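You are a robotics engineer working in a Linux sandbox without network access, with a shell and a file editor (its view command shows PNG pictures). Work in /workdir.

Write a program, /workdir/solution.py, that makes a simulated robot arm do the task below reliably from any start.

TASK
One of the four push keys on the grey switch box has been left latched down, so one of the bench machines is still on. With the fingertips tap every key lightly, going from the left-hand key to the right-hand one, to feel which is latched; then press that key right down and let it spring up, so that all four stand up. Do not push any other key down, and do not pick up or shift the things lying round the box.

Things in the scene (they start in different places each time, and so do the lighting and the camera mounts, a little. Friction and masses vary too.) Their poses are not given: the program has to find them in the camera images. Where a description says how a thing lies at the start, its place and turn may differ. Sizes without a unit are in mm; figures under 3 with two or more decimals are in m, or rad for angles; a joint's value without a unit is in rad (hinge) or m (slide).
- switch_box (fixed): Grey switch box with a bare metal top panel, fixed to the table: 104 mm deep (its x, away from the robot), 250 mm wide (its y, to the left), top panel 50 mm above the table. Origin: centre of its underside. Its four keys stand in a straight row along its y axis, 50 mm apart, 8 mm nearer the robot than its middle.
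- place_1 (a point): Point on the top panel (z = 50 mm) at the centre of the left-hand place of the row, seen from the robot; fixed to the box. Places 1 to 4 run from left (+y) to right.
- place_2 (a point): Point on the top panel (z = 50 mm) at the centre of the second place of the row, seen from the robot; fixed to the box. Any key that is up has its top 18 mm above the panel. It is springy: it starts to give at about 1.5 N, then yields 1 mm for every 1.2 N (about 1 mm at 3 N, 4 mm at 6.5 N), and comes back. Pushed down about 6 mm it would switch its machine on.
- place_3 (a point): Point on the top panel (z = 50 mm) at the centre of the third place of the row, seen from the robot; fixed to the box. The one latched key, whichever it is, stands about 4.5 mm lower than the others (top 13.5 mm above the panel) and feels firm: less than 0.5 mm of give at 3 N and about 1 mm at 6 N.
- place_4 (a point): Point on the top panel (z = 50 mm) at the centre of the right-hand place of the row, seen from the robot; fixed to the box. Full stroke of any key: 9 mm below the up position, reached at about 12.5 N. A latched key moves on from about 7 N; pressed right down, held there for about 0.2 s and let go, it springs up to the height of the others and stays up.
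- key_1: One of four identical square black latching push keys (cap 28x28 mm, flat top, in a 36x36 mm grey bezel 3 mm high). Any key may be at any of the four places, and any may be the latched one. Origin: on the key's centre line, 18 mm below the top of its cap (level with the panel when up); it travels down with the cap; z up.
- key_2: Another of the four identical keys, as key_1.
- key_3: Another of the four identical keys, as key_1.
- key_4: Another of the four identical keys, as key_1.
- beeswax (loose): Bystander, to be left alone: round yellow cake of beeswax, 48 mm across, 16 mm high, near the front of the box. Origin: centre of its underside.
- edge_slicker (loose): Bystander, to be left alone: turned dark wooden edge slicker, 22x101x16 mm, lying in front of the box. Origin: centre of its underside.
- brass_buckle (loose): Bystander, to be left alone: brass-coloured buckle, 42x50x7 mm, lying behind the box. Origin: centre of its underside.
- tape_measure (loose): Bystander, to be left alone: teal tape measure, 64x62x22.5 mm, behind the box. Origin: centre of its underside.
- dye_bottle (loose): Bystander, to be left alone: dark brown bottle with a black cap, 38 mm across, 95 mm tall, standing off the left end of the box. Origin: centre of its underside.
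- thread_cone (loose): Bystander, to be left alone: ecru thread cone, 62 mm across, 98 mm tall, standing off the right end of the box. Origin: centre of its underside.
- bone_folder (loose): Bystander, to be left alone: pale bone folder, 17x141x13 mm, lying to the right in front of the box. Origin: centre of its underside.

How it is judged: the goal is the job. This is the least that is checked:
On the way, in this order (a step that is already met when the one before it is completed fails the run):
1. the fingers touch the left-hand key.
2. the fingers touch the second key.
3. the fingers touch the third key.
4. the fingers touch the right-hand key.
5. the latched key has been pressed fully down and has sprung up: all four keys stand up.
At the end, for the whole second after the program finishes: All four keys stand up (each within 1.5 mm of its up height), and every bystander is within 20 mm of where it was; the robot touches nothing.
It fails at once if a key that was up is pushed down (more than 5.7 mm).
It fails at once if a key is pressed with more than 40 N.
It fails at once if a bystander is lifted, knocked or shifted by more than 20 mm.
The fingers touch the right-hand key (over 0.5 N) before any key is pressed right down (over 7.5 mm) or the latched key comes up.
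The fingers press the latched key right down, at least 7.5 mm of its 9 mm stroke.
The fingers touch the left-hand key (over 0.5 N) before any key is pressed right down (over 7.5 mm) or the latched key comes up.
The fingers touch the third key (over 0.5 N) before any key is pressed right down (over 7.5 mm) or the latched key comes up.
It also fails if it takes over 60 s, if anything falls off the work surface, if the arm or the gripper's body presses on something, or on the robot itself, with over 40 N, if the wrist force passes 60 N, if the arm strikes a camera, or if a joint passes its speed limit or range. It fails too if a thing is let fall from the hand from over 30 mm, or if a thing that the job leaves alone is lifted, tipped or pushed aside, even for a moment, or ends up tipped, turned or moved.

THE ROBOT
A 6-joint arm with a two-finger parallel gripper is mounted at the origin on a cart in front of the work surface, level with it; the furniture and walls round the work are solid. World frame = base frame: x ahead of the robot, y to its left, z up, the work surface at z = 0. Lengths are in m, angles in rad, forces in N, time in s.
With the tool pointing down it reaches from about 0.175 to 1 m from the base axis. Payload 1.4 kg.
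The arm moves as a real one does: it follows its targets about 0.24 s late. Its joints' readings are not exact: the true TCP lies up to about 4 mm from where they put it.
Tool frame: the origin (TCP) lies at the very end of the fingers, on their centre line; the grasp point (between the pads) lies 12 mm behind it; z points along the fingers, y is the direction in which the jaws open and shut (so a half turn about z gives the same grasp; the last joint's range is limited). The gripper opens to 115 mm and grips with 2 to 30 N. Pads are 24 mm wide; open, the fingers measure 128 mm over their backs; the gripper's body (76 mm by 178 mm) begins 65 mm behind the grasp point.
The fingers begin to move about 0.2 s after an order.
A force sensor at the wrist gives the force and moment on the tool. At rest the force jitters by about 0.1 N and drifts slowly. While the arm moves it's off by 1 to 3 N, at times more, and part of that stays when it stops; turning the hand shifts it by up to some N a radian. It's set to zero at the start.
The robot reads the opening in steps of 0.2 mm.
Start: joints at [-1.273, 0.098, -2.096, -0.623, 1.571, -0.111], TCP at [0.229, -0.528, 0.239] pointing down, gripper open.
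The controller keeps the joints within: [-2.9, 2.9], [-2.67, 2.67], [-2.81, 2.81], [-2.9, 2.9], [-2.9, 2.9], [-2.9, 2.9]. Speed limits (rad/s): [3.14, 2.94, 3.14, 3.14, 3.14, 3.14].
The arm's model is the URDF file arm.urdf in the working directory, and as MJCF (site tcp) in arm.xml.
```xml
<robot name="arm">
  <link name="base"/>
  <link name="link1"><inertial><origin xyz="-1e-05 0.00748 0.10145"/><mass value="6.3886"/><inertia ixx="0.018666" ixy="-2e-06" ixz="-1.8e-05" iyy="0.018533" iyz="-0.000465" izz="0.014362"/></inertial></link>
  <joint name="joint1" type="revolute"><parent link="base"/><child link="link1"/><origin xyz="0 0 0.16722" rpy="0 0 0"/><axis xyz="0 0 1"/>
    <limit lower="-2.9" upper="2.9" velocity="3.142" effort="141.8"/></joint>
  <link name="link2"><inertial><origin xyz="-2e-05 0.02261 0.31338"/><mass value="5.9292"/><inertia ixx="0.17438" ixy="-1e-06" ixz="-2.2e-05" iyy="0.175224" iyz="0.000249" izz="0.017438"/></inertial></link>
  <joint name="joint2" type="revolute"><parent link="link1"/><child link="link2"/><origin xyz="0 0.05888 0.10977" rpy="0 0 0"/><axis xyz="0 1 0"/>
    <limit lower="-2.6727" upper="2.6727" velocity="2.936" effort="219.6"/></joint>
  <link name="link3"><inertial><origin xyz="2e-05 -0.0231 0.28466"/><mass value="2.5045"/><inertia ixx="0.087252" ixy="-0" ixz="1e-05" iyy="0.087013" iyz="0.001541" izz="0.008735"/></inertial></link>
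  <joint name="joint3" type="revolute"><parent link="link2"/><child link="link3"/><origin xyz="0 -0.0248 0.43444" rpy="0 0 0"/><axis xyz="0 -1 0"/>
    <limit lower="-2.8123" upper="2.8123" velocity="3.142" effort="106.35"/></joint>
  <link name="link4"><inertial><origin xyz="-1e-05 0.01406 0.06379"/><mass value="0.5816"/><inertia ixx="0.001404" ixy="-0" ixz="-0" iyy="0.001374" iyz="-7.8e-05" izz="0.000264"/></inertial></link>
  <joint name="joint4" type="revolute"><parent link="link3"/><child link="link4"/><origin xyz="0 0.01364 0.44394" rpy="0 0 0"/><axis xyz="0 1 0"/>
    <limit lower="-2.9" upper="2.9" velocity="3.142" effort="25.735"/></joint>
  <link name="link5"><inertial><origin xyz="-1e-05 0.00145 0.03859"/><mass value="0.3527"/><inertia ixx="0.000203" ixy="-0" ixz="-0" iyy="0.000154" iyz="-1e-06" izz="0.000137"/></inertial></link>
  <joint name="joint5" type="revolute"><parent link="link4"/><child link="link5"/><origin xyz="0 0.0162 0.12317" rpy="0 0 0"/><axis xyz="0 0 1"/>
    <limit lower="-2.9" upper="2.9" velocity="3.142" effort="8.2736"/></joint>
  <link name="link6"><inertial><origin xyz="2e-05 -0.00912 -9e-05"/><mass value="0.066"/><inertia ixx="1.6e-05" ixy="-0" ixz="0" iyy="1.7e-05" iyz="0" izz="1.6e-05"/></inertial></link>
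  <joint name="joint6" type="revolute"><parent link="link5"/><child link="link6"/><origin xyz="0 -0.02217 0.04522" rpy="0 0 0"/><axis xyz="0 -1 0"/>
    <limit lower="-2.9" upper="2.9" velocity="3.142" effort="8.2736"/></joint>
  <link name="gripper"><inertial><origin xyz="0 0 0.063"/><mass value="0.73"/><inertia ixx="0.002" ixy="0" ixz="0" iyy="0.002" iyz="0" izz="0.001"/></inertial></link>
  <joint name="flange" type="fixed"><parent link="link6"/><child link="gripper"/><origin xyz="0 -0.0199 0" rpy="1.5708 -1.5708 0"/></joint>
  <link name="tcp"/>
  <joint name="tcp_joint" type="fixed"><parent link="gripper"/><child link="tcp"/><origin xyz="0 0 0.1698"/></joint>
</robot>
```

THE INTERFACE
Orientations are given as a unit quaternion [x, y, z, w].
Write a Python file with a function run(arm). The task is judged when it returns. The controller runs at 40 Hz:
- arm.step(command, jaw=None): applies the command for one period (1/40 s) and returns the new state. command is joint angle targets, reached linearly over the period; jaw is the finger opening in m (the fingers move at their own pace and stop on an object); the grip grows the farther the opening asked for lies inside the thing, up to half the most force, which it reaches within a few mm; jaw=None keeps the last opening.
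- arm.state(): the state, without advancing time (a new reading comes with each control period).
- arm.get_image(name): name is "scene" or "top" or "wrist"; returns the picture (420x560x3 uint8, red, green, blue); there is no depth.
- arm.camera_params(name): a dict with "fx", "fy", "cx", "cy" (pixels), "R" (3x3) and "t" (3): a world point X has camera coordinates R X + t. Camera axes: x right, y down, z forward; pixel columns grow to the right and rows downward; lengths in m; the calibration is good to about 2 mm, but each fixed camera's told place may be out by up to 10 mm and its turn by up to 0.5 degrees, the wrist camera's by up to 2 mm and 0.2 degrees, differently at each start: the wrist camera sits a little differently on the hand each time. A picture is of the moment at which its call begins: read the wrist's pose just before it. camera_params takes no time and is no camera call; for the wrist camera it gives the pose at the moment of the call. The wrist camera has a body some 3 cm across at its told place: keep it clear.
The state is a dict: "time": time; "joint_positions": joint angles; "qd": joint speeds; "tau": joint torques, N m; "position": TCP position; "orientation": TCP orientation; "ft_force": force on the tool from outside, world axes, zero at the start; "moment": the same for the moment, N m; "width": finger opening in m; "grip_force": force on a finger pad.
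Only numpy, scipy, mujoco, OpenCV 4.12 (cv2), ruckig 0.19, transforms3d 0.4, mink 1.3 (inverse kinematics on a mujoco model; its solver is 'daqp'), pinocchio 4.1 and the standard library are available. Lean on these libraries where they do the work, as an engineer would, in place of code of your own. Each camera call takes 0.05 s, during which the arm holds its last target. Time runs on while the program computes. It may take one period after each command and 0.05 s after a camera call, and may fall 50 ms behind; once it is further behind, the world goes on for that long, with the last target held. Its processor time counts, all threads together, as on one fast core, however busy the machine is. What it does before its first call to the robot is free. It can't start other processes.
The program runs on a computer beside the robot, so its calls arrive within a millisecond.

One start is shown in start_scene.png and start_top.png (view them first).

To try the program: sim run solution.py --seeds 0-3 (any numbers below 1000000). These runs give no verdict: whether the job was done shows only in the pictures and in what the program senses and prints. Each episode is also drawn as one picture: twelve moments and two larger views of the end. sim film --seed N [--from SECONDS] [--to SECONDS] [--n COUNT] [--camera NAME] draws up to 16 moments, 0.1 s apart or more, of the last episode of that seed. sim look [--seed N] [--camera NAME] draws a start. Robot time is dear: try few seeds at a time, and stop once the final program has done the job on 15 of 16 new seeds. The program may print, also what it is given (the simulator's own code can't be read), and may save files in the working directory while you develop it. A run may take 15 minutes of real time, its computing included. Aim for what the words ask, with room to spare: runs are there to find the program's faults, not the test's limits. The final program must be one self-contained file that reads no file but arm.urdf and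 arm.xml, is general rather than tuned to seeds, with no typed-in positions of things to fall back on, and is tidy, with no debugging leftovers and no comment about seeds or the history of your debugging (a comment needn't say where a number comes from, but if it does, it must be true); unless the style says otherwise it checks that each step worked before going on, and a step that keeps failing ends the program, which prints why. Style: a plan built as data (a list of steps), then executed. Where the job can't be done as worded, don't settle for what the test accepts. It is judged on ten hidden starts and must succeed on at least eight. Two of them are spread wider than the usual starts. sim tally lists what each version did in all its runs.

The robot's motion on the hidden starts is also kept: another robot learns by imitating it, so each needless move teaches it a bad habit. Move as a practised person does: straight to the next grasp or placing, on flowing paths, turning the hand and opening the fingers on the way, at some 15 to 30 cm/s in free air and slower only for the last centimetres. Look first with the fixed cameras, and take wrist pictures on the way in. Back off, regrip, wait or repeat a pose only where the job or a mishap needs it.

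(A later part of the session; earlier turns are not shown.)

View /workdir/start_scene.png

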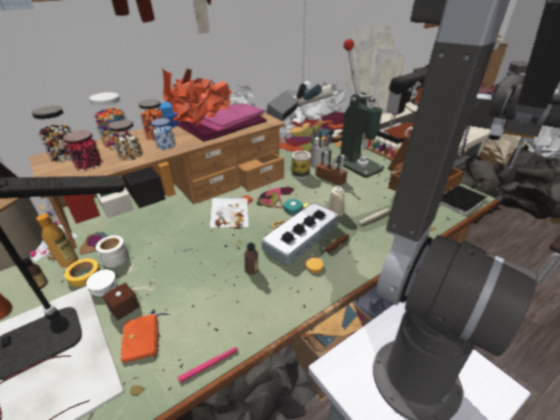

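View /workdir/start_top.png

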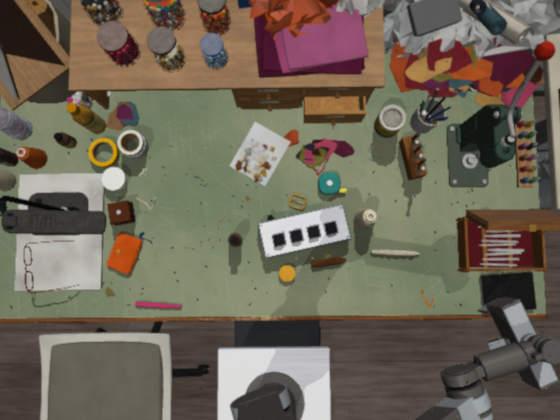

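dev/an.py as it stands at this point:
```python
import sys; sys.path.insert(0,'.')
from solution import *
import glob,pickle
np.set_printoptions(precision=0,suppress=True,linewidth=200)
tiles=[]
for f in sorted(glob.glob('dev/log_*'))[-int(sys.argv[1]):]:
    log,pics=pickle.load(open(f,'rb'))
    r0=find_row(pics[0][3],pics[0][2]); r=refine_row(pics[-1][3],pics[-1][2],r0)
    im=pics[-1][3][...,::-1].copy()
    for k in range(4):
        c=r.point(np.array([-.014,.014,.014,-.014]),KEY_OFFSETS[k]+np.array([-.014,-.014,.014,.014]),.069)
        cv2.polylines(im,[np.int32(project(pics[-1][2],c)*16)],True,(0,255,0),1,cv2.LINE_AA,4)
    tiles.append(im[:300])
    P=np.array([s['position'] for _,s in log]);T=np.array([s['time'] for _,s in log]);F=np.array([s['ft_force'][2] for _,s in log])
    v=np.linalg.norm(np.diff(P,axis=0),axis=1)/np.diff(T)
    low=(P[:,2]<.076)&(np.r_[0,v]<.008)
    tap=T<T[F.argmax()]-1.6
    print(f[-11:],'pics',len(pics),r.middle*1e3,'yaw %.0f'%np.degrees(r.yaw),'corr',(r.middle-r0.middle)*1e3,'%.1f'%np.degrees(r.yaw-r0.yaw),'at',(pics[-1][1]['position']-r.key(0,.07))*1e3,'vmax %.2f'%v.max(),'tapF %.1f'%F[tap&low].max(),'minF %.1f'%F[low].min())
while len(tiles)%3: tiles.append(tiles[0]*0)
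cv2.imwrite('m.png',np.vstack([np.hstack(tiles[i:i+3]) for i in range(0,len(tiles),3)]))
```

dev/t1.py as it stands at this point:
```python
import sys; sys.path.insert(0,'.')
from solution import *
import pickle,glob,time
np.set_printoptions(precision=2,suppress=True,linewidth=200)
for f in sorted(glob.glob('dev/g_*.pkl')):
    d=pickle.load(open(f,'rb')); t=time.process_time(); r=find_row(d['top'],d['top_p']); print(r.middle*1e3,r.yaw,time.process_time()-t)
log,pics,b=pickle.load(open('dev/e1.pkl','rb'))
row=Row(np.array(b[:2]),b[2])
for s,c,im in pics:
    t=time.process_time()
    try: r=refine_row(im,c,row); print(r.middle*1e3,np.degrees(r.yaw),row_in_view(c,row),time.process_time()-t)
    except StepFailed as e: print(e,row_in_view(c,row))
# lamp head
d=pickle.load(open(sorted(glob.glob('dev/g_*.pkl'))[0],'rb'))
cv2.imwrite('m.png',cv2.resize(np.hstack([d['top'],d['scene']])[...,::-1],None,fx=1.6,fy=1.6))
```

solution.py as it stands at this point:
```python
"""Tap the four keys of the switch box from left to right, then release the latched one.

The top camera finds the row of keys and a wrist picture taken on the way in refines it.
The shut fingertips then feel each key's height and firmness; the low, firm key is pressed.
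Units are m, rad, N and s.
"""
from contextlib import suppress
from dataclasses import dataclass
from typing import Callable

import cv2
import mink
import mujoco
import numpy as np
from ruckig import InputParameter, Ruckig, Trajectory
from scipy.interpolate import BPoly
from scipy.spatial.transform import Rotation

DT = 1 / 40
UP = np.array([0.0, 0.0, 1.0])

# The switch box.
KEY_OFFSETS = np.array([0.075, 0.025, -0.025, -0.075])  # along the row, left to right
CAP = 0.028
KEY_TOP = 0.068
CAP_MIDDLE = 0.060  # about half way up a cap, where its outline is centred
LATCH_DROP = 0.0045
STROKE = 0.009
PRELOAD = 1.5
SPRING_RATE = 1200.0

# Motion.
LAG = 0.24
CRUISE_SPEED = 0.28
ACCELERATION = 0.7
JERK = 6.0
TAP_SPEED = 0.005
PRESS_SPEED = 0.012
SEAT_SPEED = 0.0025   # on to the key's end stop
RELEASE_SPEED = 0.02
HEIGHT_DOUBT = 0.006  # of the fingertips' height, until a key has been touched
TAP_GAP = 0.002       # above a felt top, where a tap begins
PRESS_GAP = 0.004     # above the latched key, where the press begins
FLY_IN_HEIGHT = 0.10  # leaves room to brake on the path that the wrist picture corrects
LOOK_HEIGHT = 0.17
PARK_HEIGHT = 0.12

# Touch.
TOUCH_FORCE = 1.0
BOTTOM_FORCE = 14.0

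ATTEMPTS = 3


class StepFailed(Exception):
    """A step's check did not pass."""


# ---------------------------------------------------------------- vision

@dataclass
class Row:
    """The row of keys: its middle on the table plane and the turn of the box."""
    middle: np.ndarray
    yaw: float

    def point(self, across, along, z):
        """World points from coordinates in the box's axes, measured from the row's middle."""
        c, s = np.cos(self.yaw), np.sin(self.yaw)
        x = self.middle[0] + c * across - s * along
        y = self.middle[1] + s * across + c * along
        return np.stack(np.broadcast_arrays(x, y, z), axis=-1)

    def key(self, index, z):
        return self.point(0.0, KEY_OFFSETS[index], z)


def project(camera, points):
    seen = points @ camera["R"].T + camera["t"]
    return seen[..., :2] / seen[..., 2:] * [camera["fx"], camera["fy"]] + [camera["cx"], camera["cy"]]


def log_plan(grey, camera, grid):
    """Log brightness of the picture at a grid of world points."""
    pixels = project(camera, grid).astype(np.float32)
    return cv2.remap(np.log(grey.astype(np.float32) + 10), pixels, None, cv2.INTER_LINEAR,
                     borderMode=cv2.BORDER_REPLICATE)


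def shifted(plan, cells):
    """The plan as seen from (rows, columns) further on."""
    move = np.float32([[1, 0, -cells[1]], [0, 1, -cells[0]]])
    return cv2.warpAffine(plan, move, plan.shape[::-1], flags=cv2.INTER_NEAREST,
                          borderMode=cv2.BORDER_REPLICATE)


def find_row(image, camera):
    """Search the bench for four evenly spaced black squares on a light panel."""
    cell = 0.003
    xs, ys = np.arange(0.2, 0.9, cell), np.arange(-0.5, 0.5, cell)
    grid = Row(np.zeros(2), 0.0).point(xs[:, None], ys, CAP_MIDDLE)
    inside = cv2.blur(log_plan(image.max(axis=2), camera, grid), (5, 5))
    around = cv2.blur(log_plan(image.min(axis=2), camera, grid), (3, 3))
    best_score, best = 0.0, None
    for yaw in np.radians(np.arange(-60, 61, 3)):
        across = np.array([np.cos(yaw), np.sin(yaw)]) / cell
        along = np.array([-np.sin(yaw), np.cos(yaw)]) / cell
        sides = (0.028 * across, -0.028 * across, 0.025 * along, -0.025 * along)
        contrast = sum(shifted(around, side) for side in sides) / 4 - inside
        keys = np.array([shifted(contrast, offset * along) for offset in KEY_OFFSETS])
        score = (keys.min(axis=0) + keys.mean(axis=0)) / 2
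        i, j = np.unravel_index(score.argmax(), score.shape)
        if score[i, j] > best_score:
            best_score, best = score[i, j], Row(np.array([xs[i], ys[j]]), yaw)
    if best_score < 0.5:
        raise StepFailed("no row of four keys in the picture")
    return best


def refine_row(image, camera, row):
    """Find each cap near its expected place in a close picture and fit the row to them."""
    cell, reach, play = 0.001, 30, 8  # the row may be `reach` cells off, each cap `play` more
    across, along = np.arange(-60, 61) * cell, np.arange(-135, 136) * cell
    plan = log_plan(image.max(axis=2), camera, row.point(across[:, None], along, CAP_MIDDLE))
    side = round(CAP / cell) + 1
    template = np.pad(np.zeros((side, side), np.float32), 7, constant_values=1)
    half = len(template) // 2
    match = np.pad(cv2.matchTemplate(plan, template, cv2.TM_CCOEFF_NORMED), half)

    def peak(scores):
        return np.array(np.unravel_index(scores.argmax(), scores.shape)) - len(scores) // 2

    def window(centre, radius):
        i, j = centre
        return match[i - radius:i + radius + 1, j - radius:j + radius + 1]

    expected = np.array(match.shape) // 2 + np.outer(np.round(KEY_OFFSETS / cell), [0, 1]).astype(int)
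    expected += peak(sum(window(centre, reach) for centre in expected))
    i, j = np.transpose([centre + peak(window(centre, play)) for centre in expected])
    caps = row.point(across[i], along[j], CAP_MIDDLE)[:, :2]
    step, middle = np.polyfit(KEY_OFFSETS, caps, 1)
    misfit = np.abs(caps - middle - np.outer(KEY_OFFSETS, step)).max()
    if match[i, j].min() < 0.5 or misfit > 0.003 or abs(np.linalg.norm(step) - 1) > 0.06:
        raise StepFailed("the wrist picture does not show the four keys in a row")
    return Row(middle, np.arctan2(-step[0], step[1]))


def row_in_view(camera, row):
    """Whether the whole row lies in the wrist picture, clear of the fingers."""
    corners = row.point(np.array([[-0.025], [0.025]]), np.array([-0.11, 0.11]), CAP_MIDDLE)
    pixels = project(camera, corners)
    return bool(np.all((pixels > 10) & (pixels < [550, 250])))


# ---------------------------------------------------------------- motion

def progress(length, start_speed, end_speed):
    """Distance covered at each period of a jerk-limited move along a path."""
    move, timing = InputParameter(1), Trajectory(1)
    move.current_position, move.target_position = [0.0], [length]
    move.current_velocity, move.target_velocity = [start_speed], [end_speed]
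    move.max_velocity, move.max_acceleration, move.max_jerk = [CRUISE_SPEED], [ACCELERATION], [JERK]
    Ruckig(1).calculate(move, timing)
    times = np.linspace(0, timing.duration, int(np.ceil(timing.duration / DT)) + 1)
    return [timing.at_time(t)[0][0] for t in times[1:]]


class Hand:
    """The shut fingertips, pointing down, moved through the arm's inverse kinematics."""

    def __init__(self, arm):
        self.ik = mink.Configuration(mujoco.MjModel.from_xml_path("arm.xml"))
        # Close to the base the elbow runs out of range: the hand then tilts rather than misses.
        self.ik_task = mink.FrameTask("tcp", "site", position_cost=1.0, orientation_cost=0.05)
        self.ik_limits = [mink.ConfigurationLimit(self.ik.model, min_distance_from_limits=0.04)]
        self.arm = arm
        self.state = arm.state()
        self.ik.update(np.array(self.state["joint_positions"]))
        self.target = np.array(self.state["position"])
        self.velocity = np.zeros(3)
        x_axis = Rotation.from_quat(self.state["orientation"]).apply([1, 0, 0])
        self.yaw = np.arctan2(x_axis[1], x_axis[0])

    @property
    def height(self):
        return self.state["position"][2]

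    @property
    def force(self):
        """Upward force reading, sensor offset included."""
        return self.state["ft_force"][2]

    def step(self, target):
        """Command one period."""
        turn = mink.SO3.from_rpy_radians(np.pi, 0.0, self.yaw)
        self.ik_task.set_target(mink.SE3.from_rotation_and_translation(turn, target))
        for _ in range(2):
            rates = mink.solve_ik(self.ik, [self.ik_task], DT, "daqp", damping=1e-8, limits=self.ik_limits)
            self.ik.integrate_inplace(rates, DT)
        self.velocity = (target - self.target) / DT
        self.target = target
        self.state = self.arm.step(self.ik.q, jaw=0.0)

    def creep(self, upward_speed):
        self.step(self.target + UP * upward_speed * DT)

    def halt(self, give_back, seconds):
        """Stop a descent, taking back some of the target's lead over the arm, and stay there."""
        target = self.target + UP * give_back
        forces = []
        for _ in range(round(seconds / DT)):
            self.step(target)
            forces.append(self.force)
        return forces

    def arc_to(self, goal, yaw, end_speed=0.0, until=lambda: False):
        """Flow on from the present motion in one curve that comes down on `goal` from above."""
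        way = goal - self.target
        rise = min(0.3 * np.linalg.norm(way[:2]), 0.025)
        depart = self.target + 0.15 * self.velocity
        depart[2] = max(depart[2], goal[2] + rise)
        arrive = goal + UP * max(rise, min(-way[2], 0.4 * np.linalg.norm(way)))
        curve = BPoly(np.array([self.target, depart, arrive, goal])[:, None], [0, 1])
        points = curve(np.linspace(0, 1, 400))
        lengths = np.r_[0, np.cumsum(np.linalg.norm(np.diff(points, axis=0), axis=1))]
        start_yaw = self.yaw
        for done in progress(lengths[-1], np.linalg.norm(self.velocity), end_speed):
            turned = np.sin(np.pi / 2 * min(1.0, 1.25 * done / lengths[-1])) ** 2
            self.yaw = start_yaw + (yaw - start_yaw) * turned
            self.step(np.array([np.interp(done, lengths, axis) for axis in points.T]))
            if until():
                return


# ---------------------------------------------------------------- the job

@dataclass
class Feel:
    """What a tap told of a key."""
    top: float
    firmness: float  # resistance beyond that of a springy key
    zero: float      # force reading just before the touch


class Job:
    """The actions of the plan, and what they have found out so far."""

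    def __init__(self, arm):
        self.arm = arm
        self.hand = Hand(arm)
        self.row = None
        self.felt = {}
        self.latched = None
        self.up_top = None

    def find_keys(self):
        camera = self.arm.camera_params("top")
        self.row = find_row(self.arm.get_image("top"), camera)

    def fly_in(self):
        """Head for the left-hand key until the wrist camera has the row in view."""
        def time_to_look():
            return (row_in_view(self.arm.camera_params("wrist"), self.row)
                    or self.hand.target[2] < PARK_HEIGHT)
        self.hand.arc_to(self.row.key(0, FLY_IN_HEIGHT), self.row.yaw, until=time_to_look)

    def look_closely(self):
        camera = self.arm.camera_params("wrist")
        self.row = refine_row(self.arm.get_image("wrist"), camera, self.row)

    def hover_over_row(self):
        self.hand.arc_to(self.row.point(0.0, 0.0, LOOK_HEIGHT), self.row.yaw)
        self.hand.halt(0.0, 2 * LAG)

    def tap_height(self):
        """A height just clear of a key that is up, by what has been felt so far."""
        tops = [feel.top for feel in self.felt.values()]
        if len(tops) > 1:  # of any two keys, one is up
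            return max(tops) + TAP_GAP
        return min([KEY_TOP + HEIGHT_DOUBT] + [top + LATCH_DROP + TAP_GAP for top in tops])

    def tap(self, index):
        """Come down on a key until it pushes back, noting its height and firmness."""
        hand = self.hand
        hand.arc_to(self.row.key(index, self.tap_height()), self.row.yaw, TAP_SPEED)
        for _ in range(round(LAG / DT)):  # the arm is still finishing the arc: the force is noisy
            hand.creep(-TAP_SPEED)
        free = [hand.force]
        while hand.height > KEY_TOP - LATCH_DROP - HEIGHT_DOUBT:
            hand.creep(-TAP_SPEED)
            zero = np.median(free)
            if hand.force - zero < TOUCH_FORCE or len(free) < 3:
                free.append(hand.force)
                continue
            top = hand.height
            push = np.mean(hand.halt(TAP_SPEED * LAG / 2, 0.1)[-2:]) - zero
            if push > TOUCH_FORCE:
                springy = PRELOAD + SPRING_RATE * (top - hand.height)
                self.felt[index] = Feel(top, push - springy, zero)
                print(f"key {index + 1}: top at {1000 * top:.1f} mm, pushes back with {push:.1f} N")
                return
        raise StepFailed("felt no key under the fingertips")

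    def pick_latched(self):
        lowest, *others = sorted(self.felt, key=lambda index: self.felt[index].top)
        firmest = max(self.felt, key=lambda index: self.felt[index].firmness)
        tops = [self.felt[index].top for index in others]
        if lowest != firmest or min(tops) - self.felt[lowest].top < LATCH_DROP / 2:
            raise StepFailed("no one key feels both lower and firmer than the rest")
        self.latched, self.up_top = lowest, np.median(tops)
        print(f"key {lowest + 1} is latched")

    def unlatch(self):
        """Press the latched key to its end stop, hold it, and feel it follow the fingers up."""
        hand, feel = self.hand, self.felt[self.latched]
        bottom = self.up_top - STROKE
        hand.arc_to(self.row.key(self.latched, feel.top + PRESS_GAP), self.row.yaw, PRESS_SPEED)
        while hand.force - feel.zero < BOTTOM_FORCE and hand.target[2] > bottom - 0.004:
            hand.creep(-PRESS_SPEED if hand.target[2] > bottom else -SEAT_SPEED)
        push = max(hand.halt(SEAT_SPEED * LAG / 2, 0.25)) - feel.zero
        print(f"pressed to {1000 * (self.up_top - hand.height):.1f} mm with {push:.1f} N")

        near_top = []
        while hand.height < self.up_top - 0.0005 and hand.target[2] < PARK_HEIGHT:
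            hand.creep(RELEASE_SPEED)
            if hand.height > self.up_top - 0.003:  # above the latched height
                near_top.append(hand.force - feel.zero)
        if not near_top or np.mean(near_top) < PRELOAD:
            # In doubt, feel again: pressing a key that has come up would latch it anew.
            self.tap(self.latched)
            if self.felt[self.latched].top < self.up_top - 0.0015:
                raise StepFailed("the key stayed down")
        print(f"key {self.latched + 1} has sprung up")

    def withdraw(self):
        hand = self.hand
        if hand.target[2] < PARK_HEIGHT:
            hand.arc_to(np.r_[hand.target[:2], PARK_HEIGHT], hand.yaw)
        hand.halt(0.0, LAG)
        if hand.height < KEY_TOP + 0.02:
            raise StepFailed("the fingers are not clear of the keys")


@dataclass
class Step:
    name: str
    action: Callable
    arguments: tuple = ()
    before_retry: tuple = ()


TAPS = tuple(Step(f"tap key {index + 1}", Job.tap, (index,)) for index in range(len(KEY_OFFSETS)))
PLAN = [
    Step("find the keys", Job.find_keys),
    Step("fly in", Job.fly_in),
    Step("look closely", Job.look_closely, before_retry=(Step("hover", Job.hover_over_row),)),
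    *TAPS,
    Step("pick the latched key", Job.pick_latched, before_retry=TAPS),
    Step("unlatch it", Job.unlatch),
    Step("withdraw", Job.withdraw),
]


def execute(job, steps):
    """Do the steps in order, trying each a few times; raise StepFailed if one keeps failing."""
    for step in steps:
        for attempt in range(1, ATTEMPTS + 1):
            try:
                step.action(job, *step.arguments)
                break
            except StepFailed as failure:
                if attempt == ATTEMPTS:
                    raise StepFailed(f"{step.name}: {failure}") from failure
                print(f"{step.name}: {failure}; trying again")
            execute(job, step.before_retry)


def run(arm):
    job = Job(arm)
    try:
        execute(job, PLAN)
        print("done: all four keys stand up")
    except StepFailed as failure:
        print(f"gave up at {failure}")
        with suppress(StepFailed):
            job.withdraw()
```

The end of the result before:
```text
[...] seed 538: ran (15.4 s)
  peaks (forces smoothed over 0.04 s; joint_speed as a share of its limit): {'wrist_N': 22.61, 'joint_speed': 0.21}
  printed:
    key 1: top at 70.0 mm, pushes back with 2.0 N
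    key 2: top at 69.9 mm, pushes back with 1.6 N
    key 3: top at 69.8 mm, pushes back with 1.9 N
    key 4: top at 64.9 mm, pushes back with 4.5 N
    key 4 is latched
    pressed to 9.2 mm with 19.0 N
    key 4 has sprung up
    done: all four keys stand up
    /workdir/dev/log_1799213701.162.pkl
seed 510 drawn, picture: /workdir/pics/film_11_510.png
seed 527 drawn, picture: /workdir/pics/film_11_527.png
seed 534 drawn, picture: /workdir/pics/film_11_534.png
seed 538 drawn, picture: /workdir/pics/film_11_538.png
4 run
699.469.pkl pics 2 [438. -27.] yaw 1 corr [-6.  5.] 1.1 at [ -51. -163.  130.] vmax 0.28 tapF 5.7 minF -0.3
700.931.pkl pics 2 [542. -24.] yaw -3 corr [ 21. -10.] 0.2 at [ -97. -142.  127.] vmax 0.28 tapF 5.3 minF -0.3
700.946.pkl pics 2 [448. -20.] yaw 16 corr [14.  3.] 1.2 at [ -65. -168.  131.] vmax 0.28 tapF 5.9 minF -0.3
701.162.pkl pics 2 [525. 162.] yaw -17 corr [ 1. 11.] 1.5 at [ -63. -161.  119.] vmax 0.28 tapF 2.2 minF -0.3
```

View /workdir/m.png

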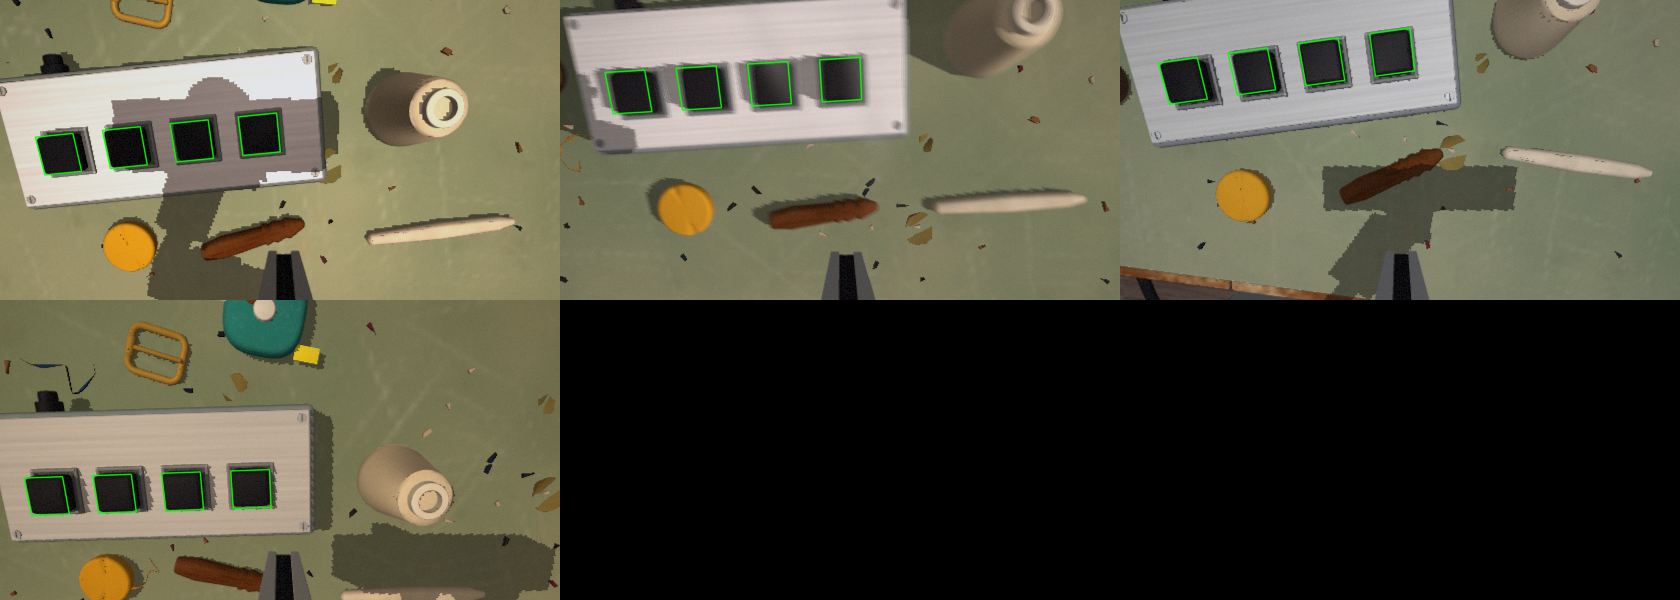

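```bash
cd /workdir; cat solution.py; python3 - <<'E'
import sys; sys.path.insert(0,'.')
import pickle,glob,solution
src=open('solution.py').read().replace("    if match[i, j].min() <","    print('match %.2f misfit %.1f scale %.3f'%(match[i,j].min(),misfit*1e3,np.linalg.norm(step)))\n    if match[i, j].min() <")
ns={'__name__':'solution'};exec(src,ns)
for f in sorted(glob.glob('dev/log_*')):
    log,p=pickle.load(open(f,'rb')); ns['refine_row'](p[-1][3],p[-1][2],ns['find_row'](p[0][3],p[0][2]))
E
```

```text
"""Tap the four keys of the switch box from left to right, then release the latched one.

The top camera finds the row of keys and a wrist picture taken on the way in refines it.
The shut fingertips then feel each key's height and firmness; the low, firm key is pressed.
Units are m, rad, N and s.
"""
from contextlib import suppress
from dataclasses import dataclass
from typing import Callable

import cv2
import mink
import mujoco
import numpy as np
from ruckig import InputParameter, Ruckig, Trajectory
from scipy.interpolate import BPoly
from scipy.spatial.transform import Rotation

DT = 1 / 40
UP = np.array([0.0, 0.0, 1.0])

# The switch box.
KEY_OFFSETS = np.array([0.075, 0.025, -0.025, -0.075])  # along the row, left to right
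CAP = 0.028
KEY_TOP = 0.068
CAP_MIDDLE = 0.060  # about half way up a cap, where its outline is centred
LATCH_DROP = 0.0045
STROKE = 0.009
PRELOAD = 1.5
SPRING_RATE = 1200.0

# Motion.
LAG = 0.24
CRUISE_SPEED = 0.28
ACCELERATION = 0.7
JERK = 6.0
TAP_SPEED = 0.005
PRESS_SPEED = 0.012
SEAT_SPEED = 0.0025   # on to the key's end stop
RELEASE_SPEED = 0.02
HEIGHT_DOUBT = 0.006  # of the fingertips' height, until a key has been touched
TAP_GAP = 0.002       # above a felt top, where a tap begins
PRESS_GAP = 0.004     # above the latched key, where the press begins
FLY_IN_HEIGHT = 0.10  # leaves room to brake on the path that the wrist picture corrects
LOOK_HEIGHT = 0.17
PARK_HEIGHT = 0.12

# Touch.
TOUCH_FORCE = 1.0
BOTTOM_FORCE = 14.0

ATTEMPTS = 3


class StepFailed(Exception):
    """A step's check did not pass."""


# ---------------------------------------------------------------- vision

@dataclass
class Row:
    """The row of keys: its middle on the table plane and the turn of the box."""
    middle: np.ndarray
    yaw: float

    def point(self, across, along, z):
        """World points from coordinates in the box's axes, measured from the row's middle."""
        c, s = np.cos(self.yaw), np.sin(self.yaw)
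        x = self.middle[0] + c * across - s * along
        y = self.middle[1] + s * across + c * along
        return np.stack(np.broadcast_arrays(x, y, z), axis=-1)

    def key(self, index, z):
        return self.point(0.0, KEY_OFFSETS[index], z)


def project(camera, points):
    seen = points @ camera["R"].T + camera["t"]
    return seen[..., :2] / seen[..., 2:] * [camera["fx"], camera["fy"]] + [camera["cx"], camera["cy"]]


def log_plan(grey, camera, grid):
    """Log brightness of the picture at a grid of world points."""
    pixels = project(camera, grid).astype(np.float32)
    return cv2.remap(np.log(grey.astype(np.float32) + 10), pixels, None, cv2.INTER_LINEAR,
                     borderMode=cv2.BORDER_REPLICATE)


def shifted(plan, cells):
    """The plan as seen from (rows, columns) further on."""
    move = np.float32([[1, 0, -cells[1]], [0, 1, -cells[0]]])
    return cv2.warpAffine(plan, move, plan.shape[::-1], flags=cv2.INTER_NEAREST,
                          borderMode=cv2.BORDER_REPLICATE)


def find_row(image, camera):
    """Search the bench for four evenly spaced black squares on a light panel."""
    cell = 0.003
    xs, ys = np.arange(0.2, 0.9, cell), np.arange(-0.5, 0.5, cell)
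    grid = Row(np.zeros(2), 0.0).point(xs[:, None], ys, CAP_MIDDLE)
    inside = cv2.blur(log_plan(image.max(axis=2), camera, grid), (5, 5))
    around = cv2.blur(log_plan(image.min(axis=2), camera, grid), (3, 3))
    best_score, best = 0.0, None
    for yaw in np.radians(np.arange(-60, 61, 3)):
        across = np.array([np.cos(yaw), np.sin(yaw)]) / cell
        along = np.array([-np.sin(yaw), np.cos(yaw)]) / cell
        sides = (0.028 * across, -0.028 * across, 0.025 * along, -0.025 * along)
        contrast = sum(shifted(around, side) for side in sides) / 4 - inside
        keys = np.array([shifted(contrast, offset * along) for offset in KEY_OFFSETS])
        score = (keys.min(axis=0) + keys.mean(axis=0)) / 2
        i, j = np.unravel_index(score.argmax(), score.shape)
        if score[i, j] > best_score:
            best_score, best = score[i, j], Row(np.array([xs[i], ys[j]]), yaw)
    if best_score < 0.5:
        raise StepFailed("no row of four keys in the picture")
    return best


def refine_row(image, camera, row):
    """Find each cap near its expected place in a close picture and fit the row to them."""
    cell, reach, play = 0.001, 30, 8  # the row may be `reach` cells off, each cap `play` more
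    across, along = np.arange(-60, 61) * cell, np.arange(-135, 136) * cell
    plan = log_plan(image.max(axis=2), camera, row.point(across[:, None], along, CAP_MIDDLE))
    side = round(CAP / cell) + 1
    template = np.pad(np.zeros((side, side), np.float32), 7, constant_values=1)
    half = len(template) // 2
    match = np.pad(cv2.matchTemplate(plan, template, cv2.TM_CCOEFF_NORMED), half)

    def peak(scores):
        return np.array(np.unravel_index(scores.argmax(), scores.shape)) - len(scores) // 2

    def window(centre, radius):
        i, j = centre
        return match[i - radius:i + radius + 1, j - radius:j + radius + 1]

    expected = np.array(match.shape) // 2 + np.outer(np.round(KEY_OFFSETS / cell), [0, 1]).astype(int)
    expected += peak(sum(window(centre, reach) for centre in expected))
    i, j = np.transpose([centre + peak(window(centre, play)) for centre in expected])
    caps = row.point(across[i], along[j], CAP_MIDDLE)[:, :2]
    step, middle = np.polyfit(KEY_OFFSETS, caps, 1)
    misfit = np.abs(caps - middle - np.outer(KEY_OFFSETS, step)).max()
    if match[i, j].min() < 0.5 or misfit > 0.003 or abs(np.linalg.norm(step) - 1) > 0.06:
        raise StepFailed("the wrist picture does not show the four keys in a row")
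    return Row(middle, np.arctan2(-step[0], step[1]))


def row_in_view(camera, row):
    """Whether the whole row lies in the wrist picture, clear of the fingers."""
    corners = row.point(np.array([[-0.025], [0.025]]), np.array([-0.11, 0.11]), CAP_MIDDLE)
    pixels = project(camera, corners)
    return bool(np.all((pixels > 10) & (pixels < [550, 250])))


# ---------------------------------------------------------------- motion

def progress(length, start_speed, end_speed):
    """Distance covered at each period of a jerk-limited move along a path."""
    move, timing = InputParameter(1), Trajectory(1)
    move.current_position, move.target_position = [0.0], [length]
    move.current_velocity, move.target_velocity = [start_speed], [end_speed]
    move.max_velocity, move.max_acceleration, move.max_jerk = [CRUISE_SPEED], [ACCELERATION], [JERK]
    Ruckig(1).calculate(move, timing)
    times = np.linspace(0, timing.duration, int(np.ceil(timing.duration / DT)) + 1)
    return [timing.at_time(t)[0][0] for t in times[1:]]


class Hand:
    """The shut fingertips, pointing down, moved through the arm's inverse kinematics."""

    def __init__(self, arm):
        self.ik = mink.Configuration(mujoco.MjModel.from_xml_path("arm.xml"))
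        # Close to the base the elbow runs out of range: the hand then tilts rather than misses.
        self.ik_task = mink.FrameTask("tcp", "site", position_cost=1.0, orientation_cost=0.05)
        self.ik_limits = [mink.ConfigurationLimit(self.ik.model, min_distance_from_limits=0.04)]
        self.arm = arm
        self.state = arm.state()
        self.ik.update(np.array(self.state["joint_positions"]))
        self.target = np.array(self.state["position"])
        self.velocity = np.zeros(3)
        x_axis = Rotation.from_quat(self.state["orientation"]).apply([1, 0, 0])
        self.yaw = np.arctan2(x_axis[1], x_axis[0])

    @property
    def height(self):
        return self.state["position"][2]

    @property
    def force(self):
        """Upward force reading, sensor offset included."""
        return self.state["ft_force"][2]

    def step(self, target):
        """Command one period."""
        turn = mink.SO3.from_rpy_radians(np.pi, 0.0, self.yaw)
        self.ik_task.set_target(mink.SE3.from_rotation_and_translation(turn, target))
        for _ in range(2):
            rates = mink.solve_ik(self.ik, [self.ik_task], DT, "daqp", damping=1e-8, limits=self.ik_limits)
            self.ik.integrate_inplace(rates, DT)
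        self.velocity = (target - self.target) / DT
        self.target = target
        self.state = self.arm.step(self.ik.q, jaw=0.0)

    def creep(self, upward_speed):
        self.step(self.target + UP * upward_speed * DT)

    def halt(self, give_back, seconds):
        """Stop a descent, taking back some of the target's lead over the arm, and stay there."""
        target = self.target + UP * give_back
        forces = []
        for _ in range(round(seconds / DT)):
            self.step(target)
            forces.append(self.force)
        return forces

    def arc_to(self, goal, yaw, end_speed=0.0, until=lambda: False):
        """Flow on from the present motion in one curve that comes down on `goal` from above."""
        way = goal - self.target
        rise = min(0.3 * np.linalg.norm(way[:2]), 0.025)
        depart = self.target + 0.15 * self.velocity
        depart[2] = max(depart[2], goal[2] + rise)
        arrive = goal + UP * max(rise, min(-way[2], 0.4 * np.linalg.norm(way)))
        curve = BPoly(np.array([self.target, depart, arrive, goal])[:, None], [0, 1])
        points = curve(np.linspace(0, 1, 400))
        lengths = np.r_[0, np.cumsum(np.linalg.norm(np.diff(points, axis=0), axis=1))]
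        start_yaw = self.yaw
        for done in progress(lengths[-1], np.linalg.norm(self.velocity), end_speed):
            turned = np.sin(np.pi / 2 * min(1.0, 1.25 * done / lengths[-1])) ** 2
            self.yaw = start_yaw + (yaw - start_yaw) * turned
            self.step(np.array([np.interp(done, lengths, axis) for axis in points.T]))
            if until():
                return


# ---------------------------------------------------------------- the job

@dataclass
class Feel:
    """What a tap told of a key."""
    top: float
    firmness: float  # resistance beyond that of a springy key
    zero: float      # force reading just before the touch


class Job:
    """The actions of the plan, and what they have found out so far."""

    def __init__(self, arm):
        self.arm = arm
        self.hand = Hand(arm)
        self.row = None
        self.felt = {}
        self.latched = None
        self.up_top = None

    def find_keys(self):
        camera = self.arm.camera_params("top")
        self.row = find_row(self.arm.get_image("top"), camera)

    def fly_in(self):
        """Head for the left-hand key until the wrist camera has the row in view."""
        def time_to_look():
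            return (row_in_view(self.arm.camera_params("wrist"), self.row)
                    or self.hand.target[2] < PARK_HEIGHT)
        self.hand.arc_to(self.row.key(0, FLY_IN_HEIGHT), self.row.yaw, until=time_to_look)

    def look_closely(self):
        camera = self.arm.camera_params("wrist")
        self.row = refine_row(self.arm.get_image("wrist"), camera, self.row)

    def hover_over_row(self):
        self.hand.arc_to(self.row.point(0.0, 0.0, LOOK_HEIGHT), self.row.yaw)
        self.hand.halt(0.0, 2 * LAG)

    def tap_height(self):
        """A height just clear of a key that is up, by what has been felt so far."""
        tops = [feel.top for feel in self.felt.values()]
        if len(tops) > 1:  # of any two keys, one is up
            return max(tops) + TAP_GAP
        return min([KEY_TOP + HEIGHT_DOUBT] + [top + LATCH_DROP + TAP_GAP for top in tops])

    def tap(self, index):
        """Come down on a key until it pushes back, noting its height and firmness."""
        hand = self.hand
        hand.arc_to(self.row.key(index, self.tap_height()), self.row.yaw, TAP_SPEED)
        for _ in range(round(LAG / DT)):  # the arm is still finishing the arc: the force is noisy
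            hand.creep(-TAP_SPEED)
        free = [hand.force]
        while hand.height > KEY_TOP - LATCH_DROP - HEIGHT_DOUBT:
            hand.creep(-TAP_SPEED)
            zero = np.median(free)
            if hand.force - zero < TOUCH_FORCE or len(free) < 3:
                free.append(hand.force)
                continue
            top = hand.height
            push = np.mean(hand.halt(TAP_SPEED * LAG / 2, 0.1)[-2:]) - zero
            if push > TOUCH_FORCE:
                springy = PRELOAD + SPRING_RATE * (top - hand.height)
                self.felt[index] = Feel(top, push - springy, zero)
                print(f"key {index + 1}: top at {1000 * top:.1f} mm, pushes back with {push:.1f} N")
                return
        raise StepFailed("felt no key under the fingertips")

    def pick_latched(self):
        lowest, *others = sorted(self.felt, key=lambda index: self.felt[index].top)
        firmest = max(self.felt, key=lambda index: self.felt[index].firmness)
        tops = [self.felt[index].top for index in others]
        if lowest != firmest or min(tops) - self.felt[lowest].top < LATCH_DROP / 2:
            raise StepFailed("no one key feels both lower and firmer than the rest")
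        self.latched, self.up_top = lowest, np.median(tops)
        print(f"key {lowest + 1} is latched")

    def unlatch(self):
        """Press the latched key to its end stop, hold it, and feel it follow the fingers up."""
        hand, feel = self.hand, self.felt[self.latched]
        bottom = self.up_top - STROKE
        hand.arc_to(self.row.key(self.latched, feel.top + PRESS_GAP), self.row.yaw, PRESS_SPEED)
        while hand.force - feel.zero < BOTTOM_FORCE and hand.target[2] > bottom - 0.004:
            hand.creep(-PRESS_SPEED if hand.target[2] > bottom else -SEAT_SPEED)
        push = max(hand.halt(SEAT_SPEED * LAG / 2, 0.25)) - feel.zero
        print(f"pressed to {1000 * (self.up_top - hand.height):.1f} mm with {push:.1f} N")

        near_top = []
        while hand.height < self.up_top - 0.0005 and hand.target[2] < PARK_HEIGHT:
            hand.creep(RELEASE_SPEED)
            if hand.height > self.up_top - 0.003:  # above the latched height
                near_top.append(hand.force - feel.zero)
        if not near_top or np.mean(near_top) < PRELOAD:
            # In doubt, feel again: pressing a key that has come up would latch it anew.
            self.tap(self.latched)
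            if self.felt[self.latched].top < self.up_top - 0.0015:
                raise StepFailed("the key stayed down")
        print(f"key {self.latched + 1} has sprung up")

    def withdraw(self):
        hand = self.hand
        if hand.target[2] < PARK_HEIGHT:
            hand.arc_to(np.r_[hand.target[:2], PARK_HEIGHT], hand.yaw)
        hand.halt(0.0, LAG)
        if hand.height < KEY_TOP + 0.02:
            raise StepFailed("the fingers are not clear of the keys")


@dataclass
class Step:
    name: str
    action: Callable
    arguments: tuple = ()
    before_retry: tuple = ()


TAPS = tuple(Step(f"tap key {index + 1}", Job.tap, (index,)) for index in range(len(KEY_OFFSETS)))
PLAN = [
    Step("find the keys", Job.find_keys),
    Step("fly in", Job.fly_in),
    Step("look closely", Job.look_closely, before_retry=(Step("hover", Job.hover_over_row),)),
    *TAPS,
    Step("pick the latched key", Job.pick_latched, before_retry=TAPS),
    Step("unlatch it", Job.unlatch),
    Step("withdraw", Job.withdraw),
]


def execute(job, steps):
    """Do the steps in order, trying each a few times; raise StepFailed if one keeps failing."""
    for step in steps:
        for attempt in range(1, ATTEMPTS + 1):
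            try:
                step.action(job, *step.arguments)
                break
            except StepFailed as failure:
                if attempt == ATTEMPTS:
                    raise StepFailed(f"{step.name}: {failure}") from failure
                print(f"{step.name}: {failure}; trying again")
            execute(job, step.before_retry)


def run(arm):
    job = Job(arm)
    try:
        execute(job, PLAN)
        print("done: all four keys stand up")
    except StepFailed as failure:
        print(f"gave up at {failure}")
        with suppress(StepFailed):
            job.withdraw()
match 0.83 misfit 0.5 scale 1.006
match 0.76 misfit 0.3 scale 0.993
match 0.72 misfit 0.8 scale 0.948
match 0.76 misfit 0.5 scale 0.986
match 0.81 misfit 0.0 scale 1.000
match 0.85 misfit 0.6 scale 1.000
match 0.80 misfit 1.0 scale 0.990
match 0.75 misfit 0.4 scale 0.994
```

```bash
cd /workdir; python3 - <<'E'
import sys; sys.path.insert(0,'.')
import pickle,glob,solution,cv2,numpy as np
src=open('solution.py').read().replace("    if match[i, j].min() <","    global dbg; dbg=(plan,match,i,j); print(i,j,match[i,j].round(2))\n    if match[i, j].min() <")
ns={'__name__':'solution'};exec(src,ns);T=[]
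for f in sorted(glob.glob('dev/log_*'))[1:4]:
    log,p=pickle.load(open(f,'rb')); ns['refine_row'](p[-1][3],p[-1][2],ns['find_row'](p[0][3],p[0][2]))
    plan,match,i,j=ns['dbg']; im=cv2.cvtColor(cv2.resize(np.uint8((plan-2.3)*77),None,fx=4,fy=4),cv2.COLOR_GRAY2BGR)
    for a,b in zip(i,j): cv2.rectangle(im,(int(b-14)*4,int(a-14)*4),(int(b+15)*4,int(a+15)*4),(0,255,0))
    T.append(im[90:390])
cv2.imwrite('m.png',np.vstack(T))
E
```

View /workdir/m.png

```text
[68 65 63 60] [217 167 118  68] [0.76 0.79 0.8  0.86]
[55 56 57 58] [201 155 107  59] [0.72 0.73 0.79 0.89]
[54 56 57 58] [209 159 110  61] [0.76 0.85 0.84 0.87]
```

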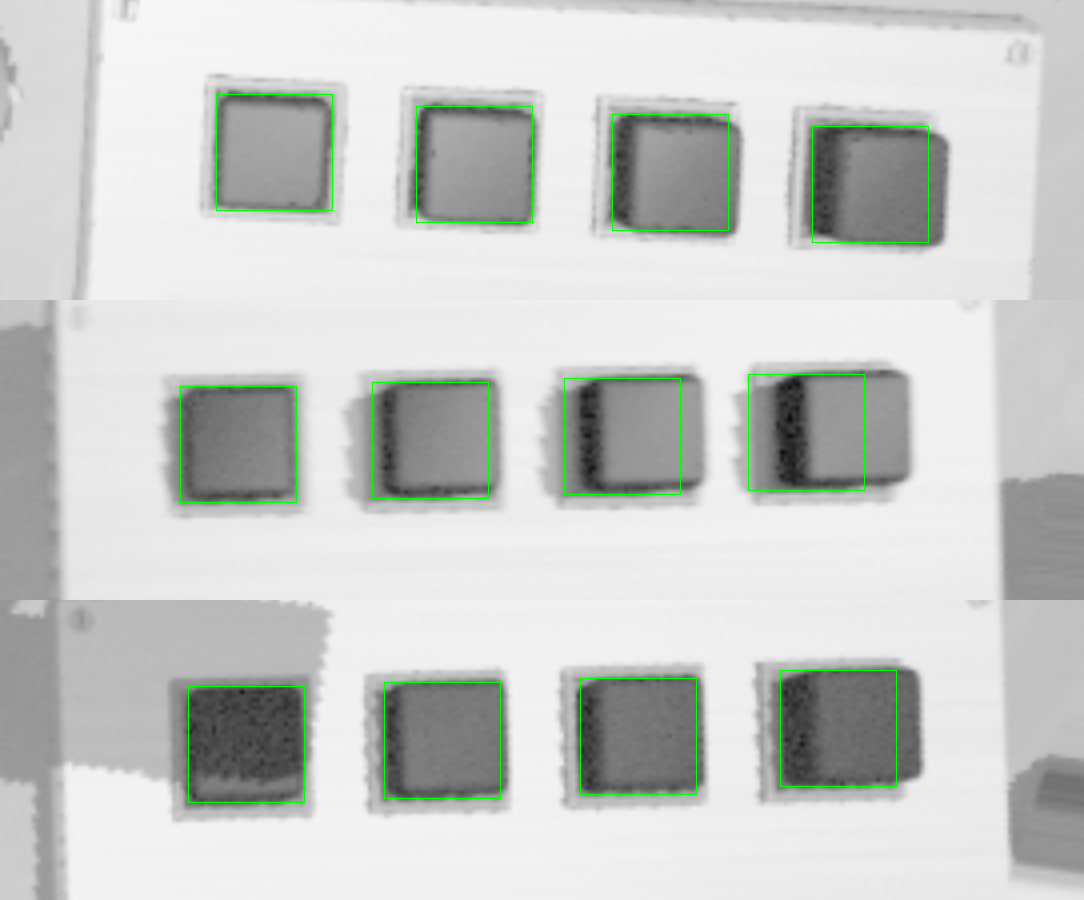

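```bash
cd /workdir; python3 - <<'E'
h=open('solution.py').read()
a=h.index('def refine_row'); b=h.index('def row_in_view')
h=h[:a]+'''def outline_kernel(slant, cell):
    """Filter for the mean step in brightness across the outline of a cap seen at a slant.

    `slant` is how far the line of sight runs across and along the row per unit of height.
    """
    radius = round(CAP / cell)
    square = CAP / 2 * np.array([[1, 1], [1, -1], [-1, -1], [-1, 1]])
    lean = slant * (KEY_TOP - CAP_MIDDLE)
    corners = np.vstack([square + lean, square - lean])[:, ::-1] / cell + radius
    shape = np.zeros((2 * radius + 1,) * 2, np.float32)
    cv2.fillConvexPoly(shape, cv2.convexHull(np.round(corners).astype(np.int32)), 1.0)
    band = np.ones((5, 5), np.uint8)
    outer, inner = cv2.dilate(shape, band) - shape, shape - cv2.erode(shape, band)
    return outer / outer.sum() - inner / inner.sum()


def refine_row(image, camera, row):
    """Find each cap near its expected place in a close picture and fit the row to them."""
    cell, reach, play = 0.001, 32, 6  # the row may be `reach` cells off, each cap `play` more
    span = np.arange(-65, 66) * cell
    eye = -camera["R"].T @ camera["t"]
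    grey = image.max(axis=2)
    grids, steps = [], []
    for index, offset in enumerate(KEY_OFFSETS):
        sight = Rotation.from_euler("z", -row.yaw).apply(row.key(index, CAP_MIDDLE) - eye)
        grids.append(row.point(span[:, None], offset + span, CAP_MIDDLE))
        steps.append(cv2.filter2D(log_plan(grey, camera, grids[-1]), -1,
                                  outline_kernel(sight[:2] / -sight[2], cell)))

    def peak(scores, centre, radius):
        i, j = np.subtract(centre, radius)
        window = scores[i:i + 2 * radius + 1, j:j + 2 * radius + 1]
        return tuple(np.add(np.unravel_index(window.argmax(), window.shape), (i, j)))

    common = peak(sum(steps), [len(span) // 2] * 2, reach)
    peaks = [peak(step, common, play) for step in steps]
    contrast = min(step[at] for step, at in zip(steps, peaks))
    caps = np.array([grid[at][:2] for grid, at in zip(grids, peaks)])
    along, middle = np.polyfit(KEY_OFFSETS, caps, 1)
    misfit = np.abs(caps - middle - np.outer(KEY_OFFSETS, along)).max()
    if contrast < 0.25 or misfit > 0.003 or abs(np.linalg.norm(along) - 1) > 0.06:
        raise StepFailed("the wrist picture does not show the four keys in a row")
    return Row(middle, np.arctan2(-along[0], along[1]))


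'''+h[b:]
h=h.replace("cell, reach, play = 0.001, 32, 6","cell, reach, play = 0.001, 32, 8")
open('solution.py','w').write(h)
E
cat > dev/chk.py <<'E'
import sys; sys.path.insert(0,'.')
import pickle,glob,solution,cv2,numpy as np,time
src=open('solution.py').read().replace("    if contrast <","    global dbg; dbg=(contrast,misfit*1e3,np.linalg.norm(along))\n    if contrast <")
ns={'__name__':'solution'};exec(src,ns);Row=ns['Row']
rng=np.random.default_rng(0)
def test(im,c,r0):
    t=time.process_time()
    try: r=ns['refine_row'](im,c,r0)
    except ns['StepFailed']: print('fail',np.round(ns['dbg'],3)); return
    t=time.process_time()-t; d=ns['dbg']; E=[];bad=0
    for _ in range(30):
        try: q=ns['refine_row'](im,c,Row(r.middle+rng.uniform(-.022,.022,2),r.yaw+rng.uniform(-.06,.06))); E.append(max(np.linalg.norm(q.key(k,0)-r.key(k,0)) for k in (0,3)))
        except ns['StepFailed']: bad+=1
    print((r.middle*1e3).round(1),round(np.degrees(r.yaw),1),np.round(d,3),'t%.3f'%t,'perturbed: worst %.1f mm, rejected %d'%(max(E)*1e3,bad))
for f in sorted(glob.glob('dev/log_*')):
    log,p=pickle.load(open(f,'rb')); test(p[-1][3],p[-1][2],ns['find_row'](p[0][3],p[0][2]))
log,pics,b=pickle.load(open('dev/e1.pkl','rb'))
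for s,c,im in pics: test(im,c,Row(np.array(b[:2]),b[2]))
print('wrong place'); test(pics[1][2],pics[1][1],Row(np.array(b[:2])-[.09,0],b[2]))
E
python3 dev/chk.py; python3 dev/an.py 8 >/dev/null
```

View /workdir/m.png

```text
[618.5  54.4] 15.8 [0.409 0.78  0.998] t0.017 perturbed: worst 1.0 mm, rejected 0
[ 518.4 -161.6] 2.9 [0.834 0.398 1.001] t0.015 perturbed: worst 1.7 mm, rejected 6
[ 483.9 -147. ] -13.5 [0.683 0.464 0.988] t0.016 perturbed: worst 1.3 mm, rejected 0
[ 475.1 -187. ] -16.4 [0.741 1.334 0.99 ] t0.015 perturbed: worst 1.0 mm, rejected 0
[437.5 -27.2] 1.1 [0.776 1.5   1.01 ] t0.016 perturbed: worst 1.3 mm, rejected 0
[541.9 -26.4] -2.5 [0.398 0.683 0.998] t0.015 perturbed: worst 1.5 mm, rejected 0
[448.3 -20.5] 16.2 [0.724 1.545 0.994] t0.016 perturbed: worst 1.8 mm, rejected 2
[524.6 162.6] -16.2 [0.811 0.884 0.995] t0.016 perturbed: worst 2.2 mm, rejected 0
[619.   54.7] 15.9 [0.328 0.898 0.991] t0.016 perturbed: worst 2.3 mm, rejected 0
[618.4  55. ] 15.6 [0.451 0.752 0.998] t0.016 perturbed: worst 1.1 mm, rejected 0
[618.2  54.7] 15.7 [0.46  0.898 1.008] t0.016 perturbed: worst 1.9 mm, rejected 0
[618.5  54.3] 15.8 [0.424 0.97  1.009] t0.015 perturbed: worst 2.6 mm, rejected 1
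[619.3  55.5] 16.1 [0.349 1.576 0.985] t0.015 perturbed: worst 2.4 mm, rejected 0
[618.5  54.3] 15.6 [0.394 2.985 1.02 ] t0.015 perturbed: worst 52.7 mm, rejected 12
wrong place
fail [0.071 9.92  0.989]
```

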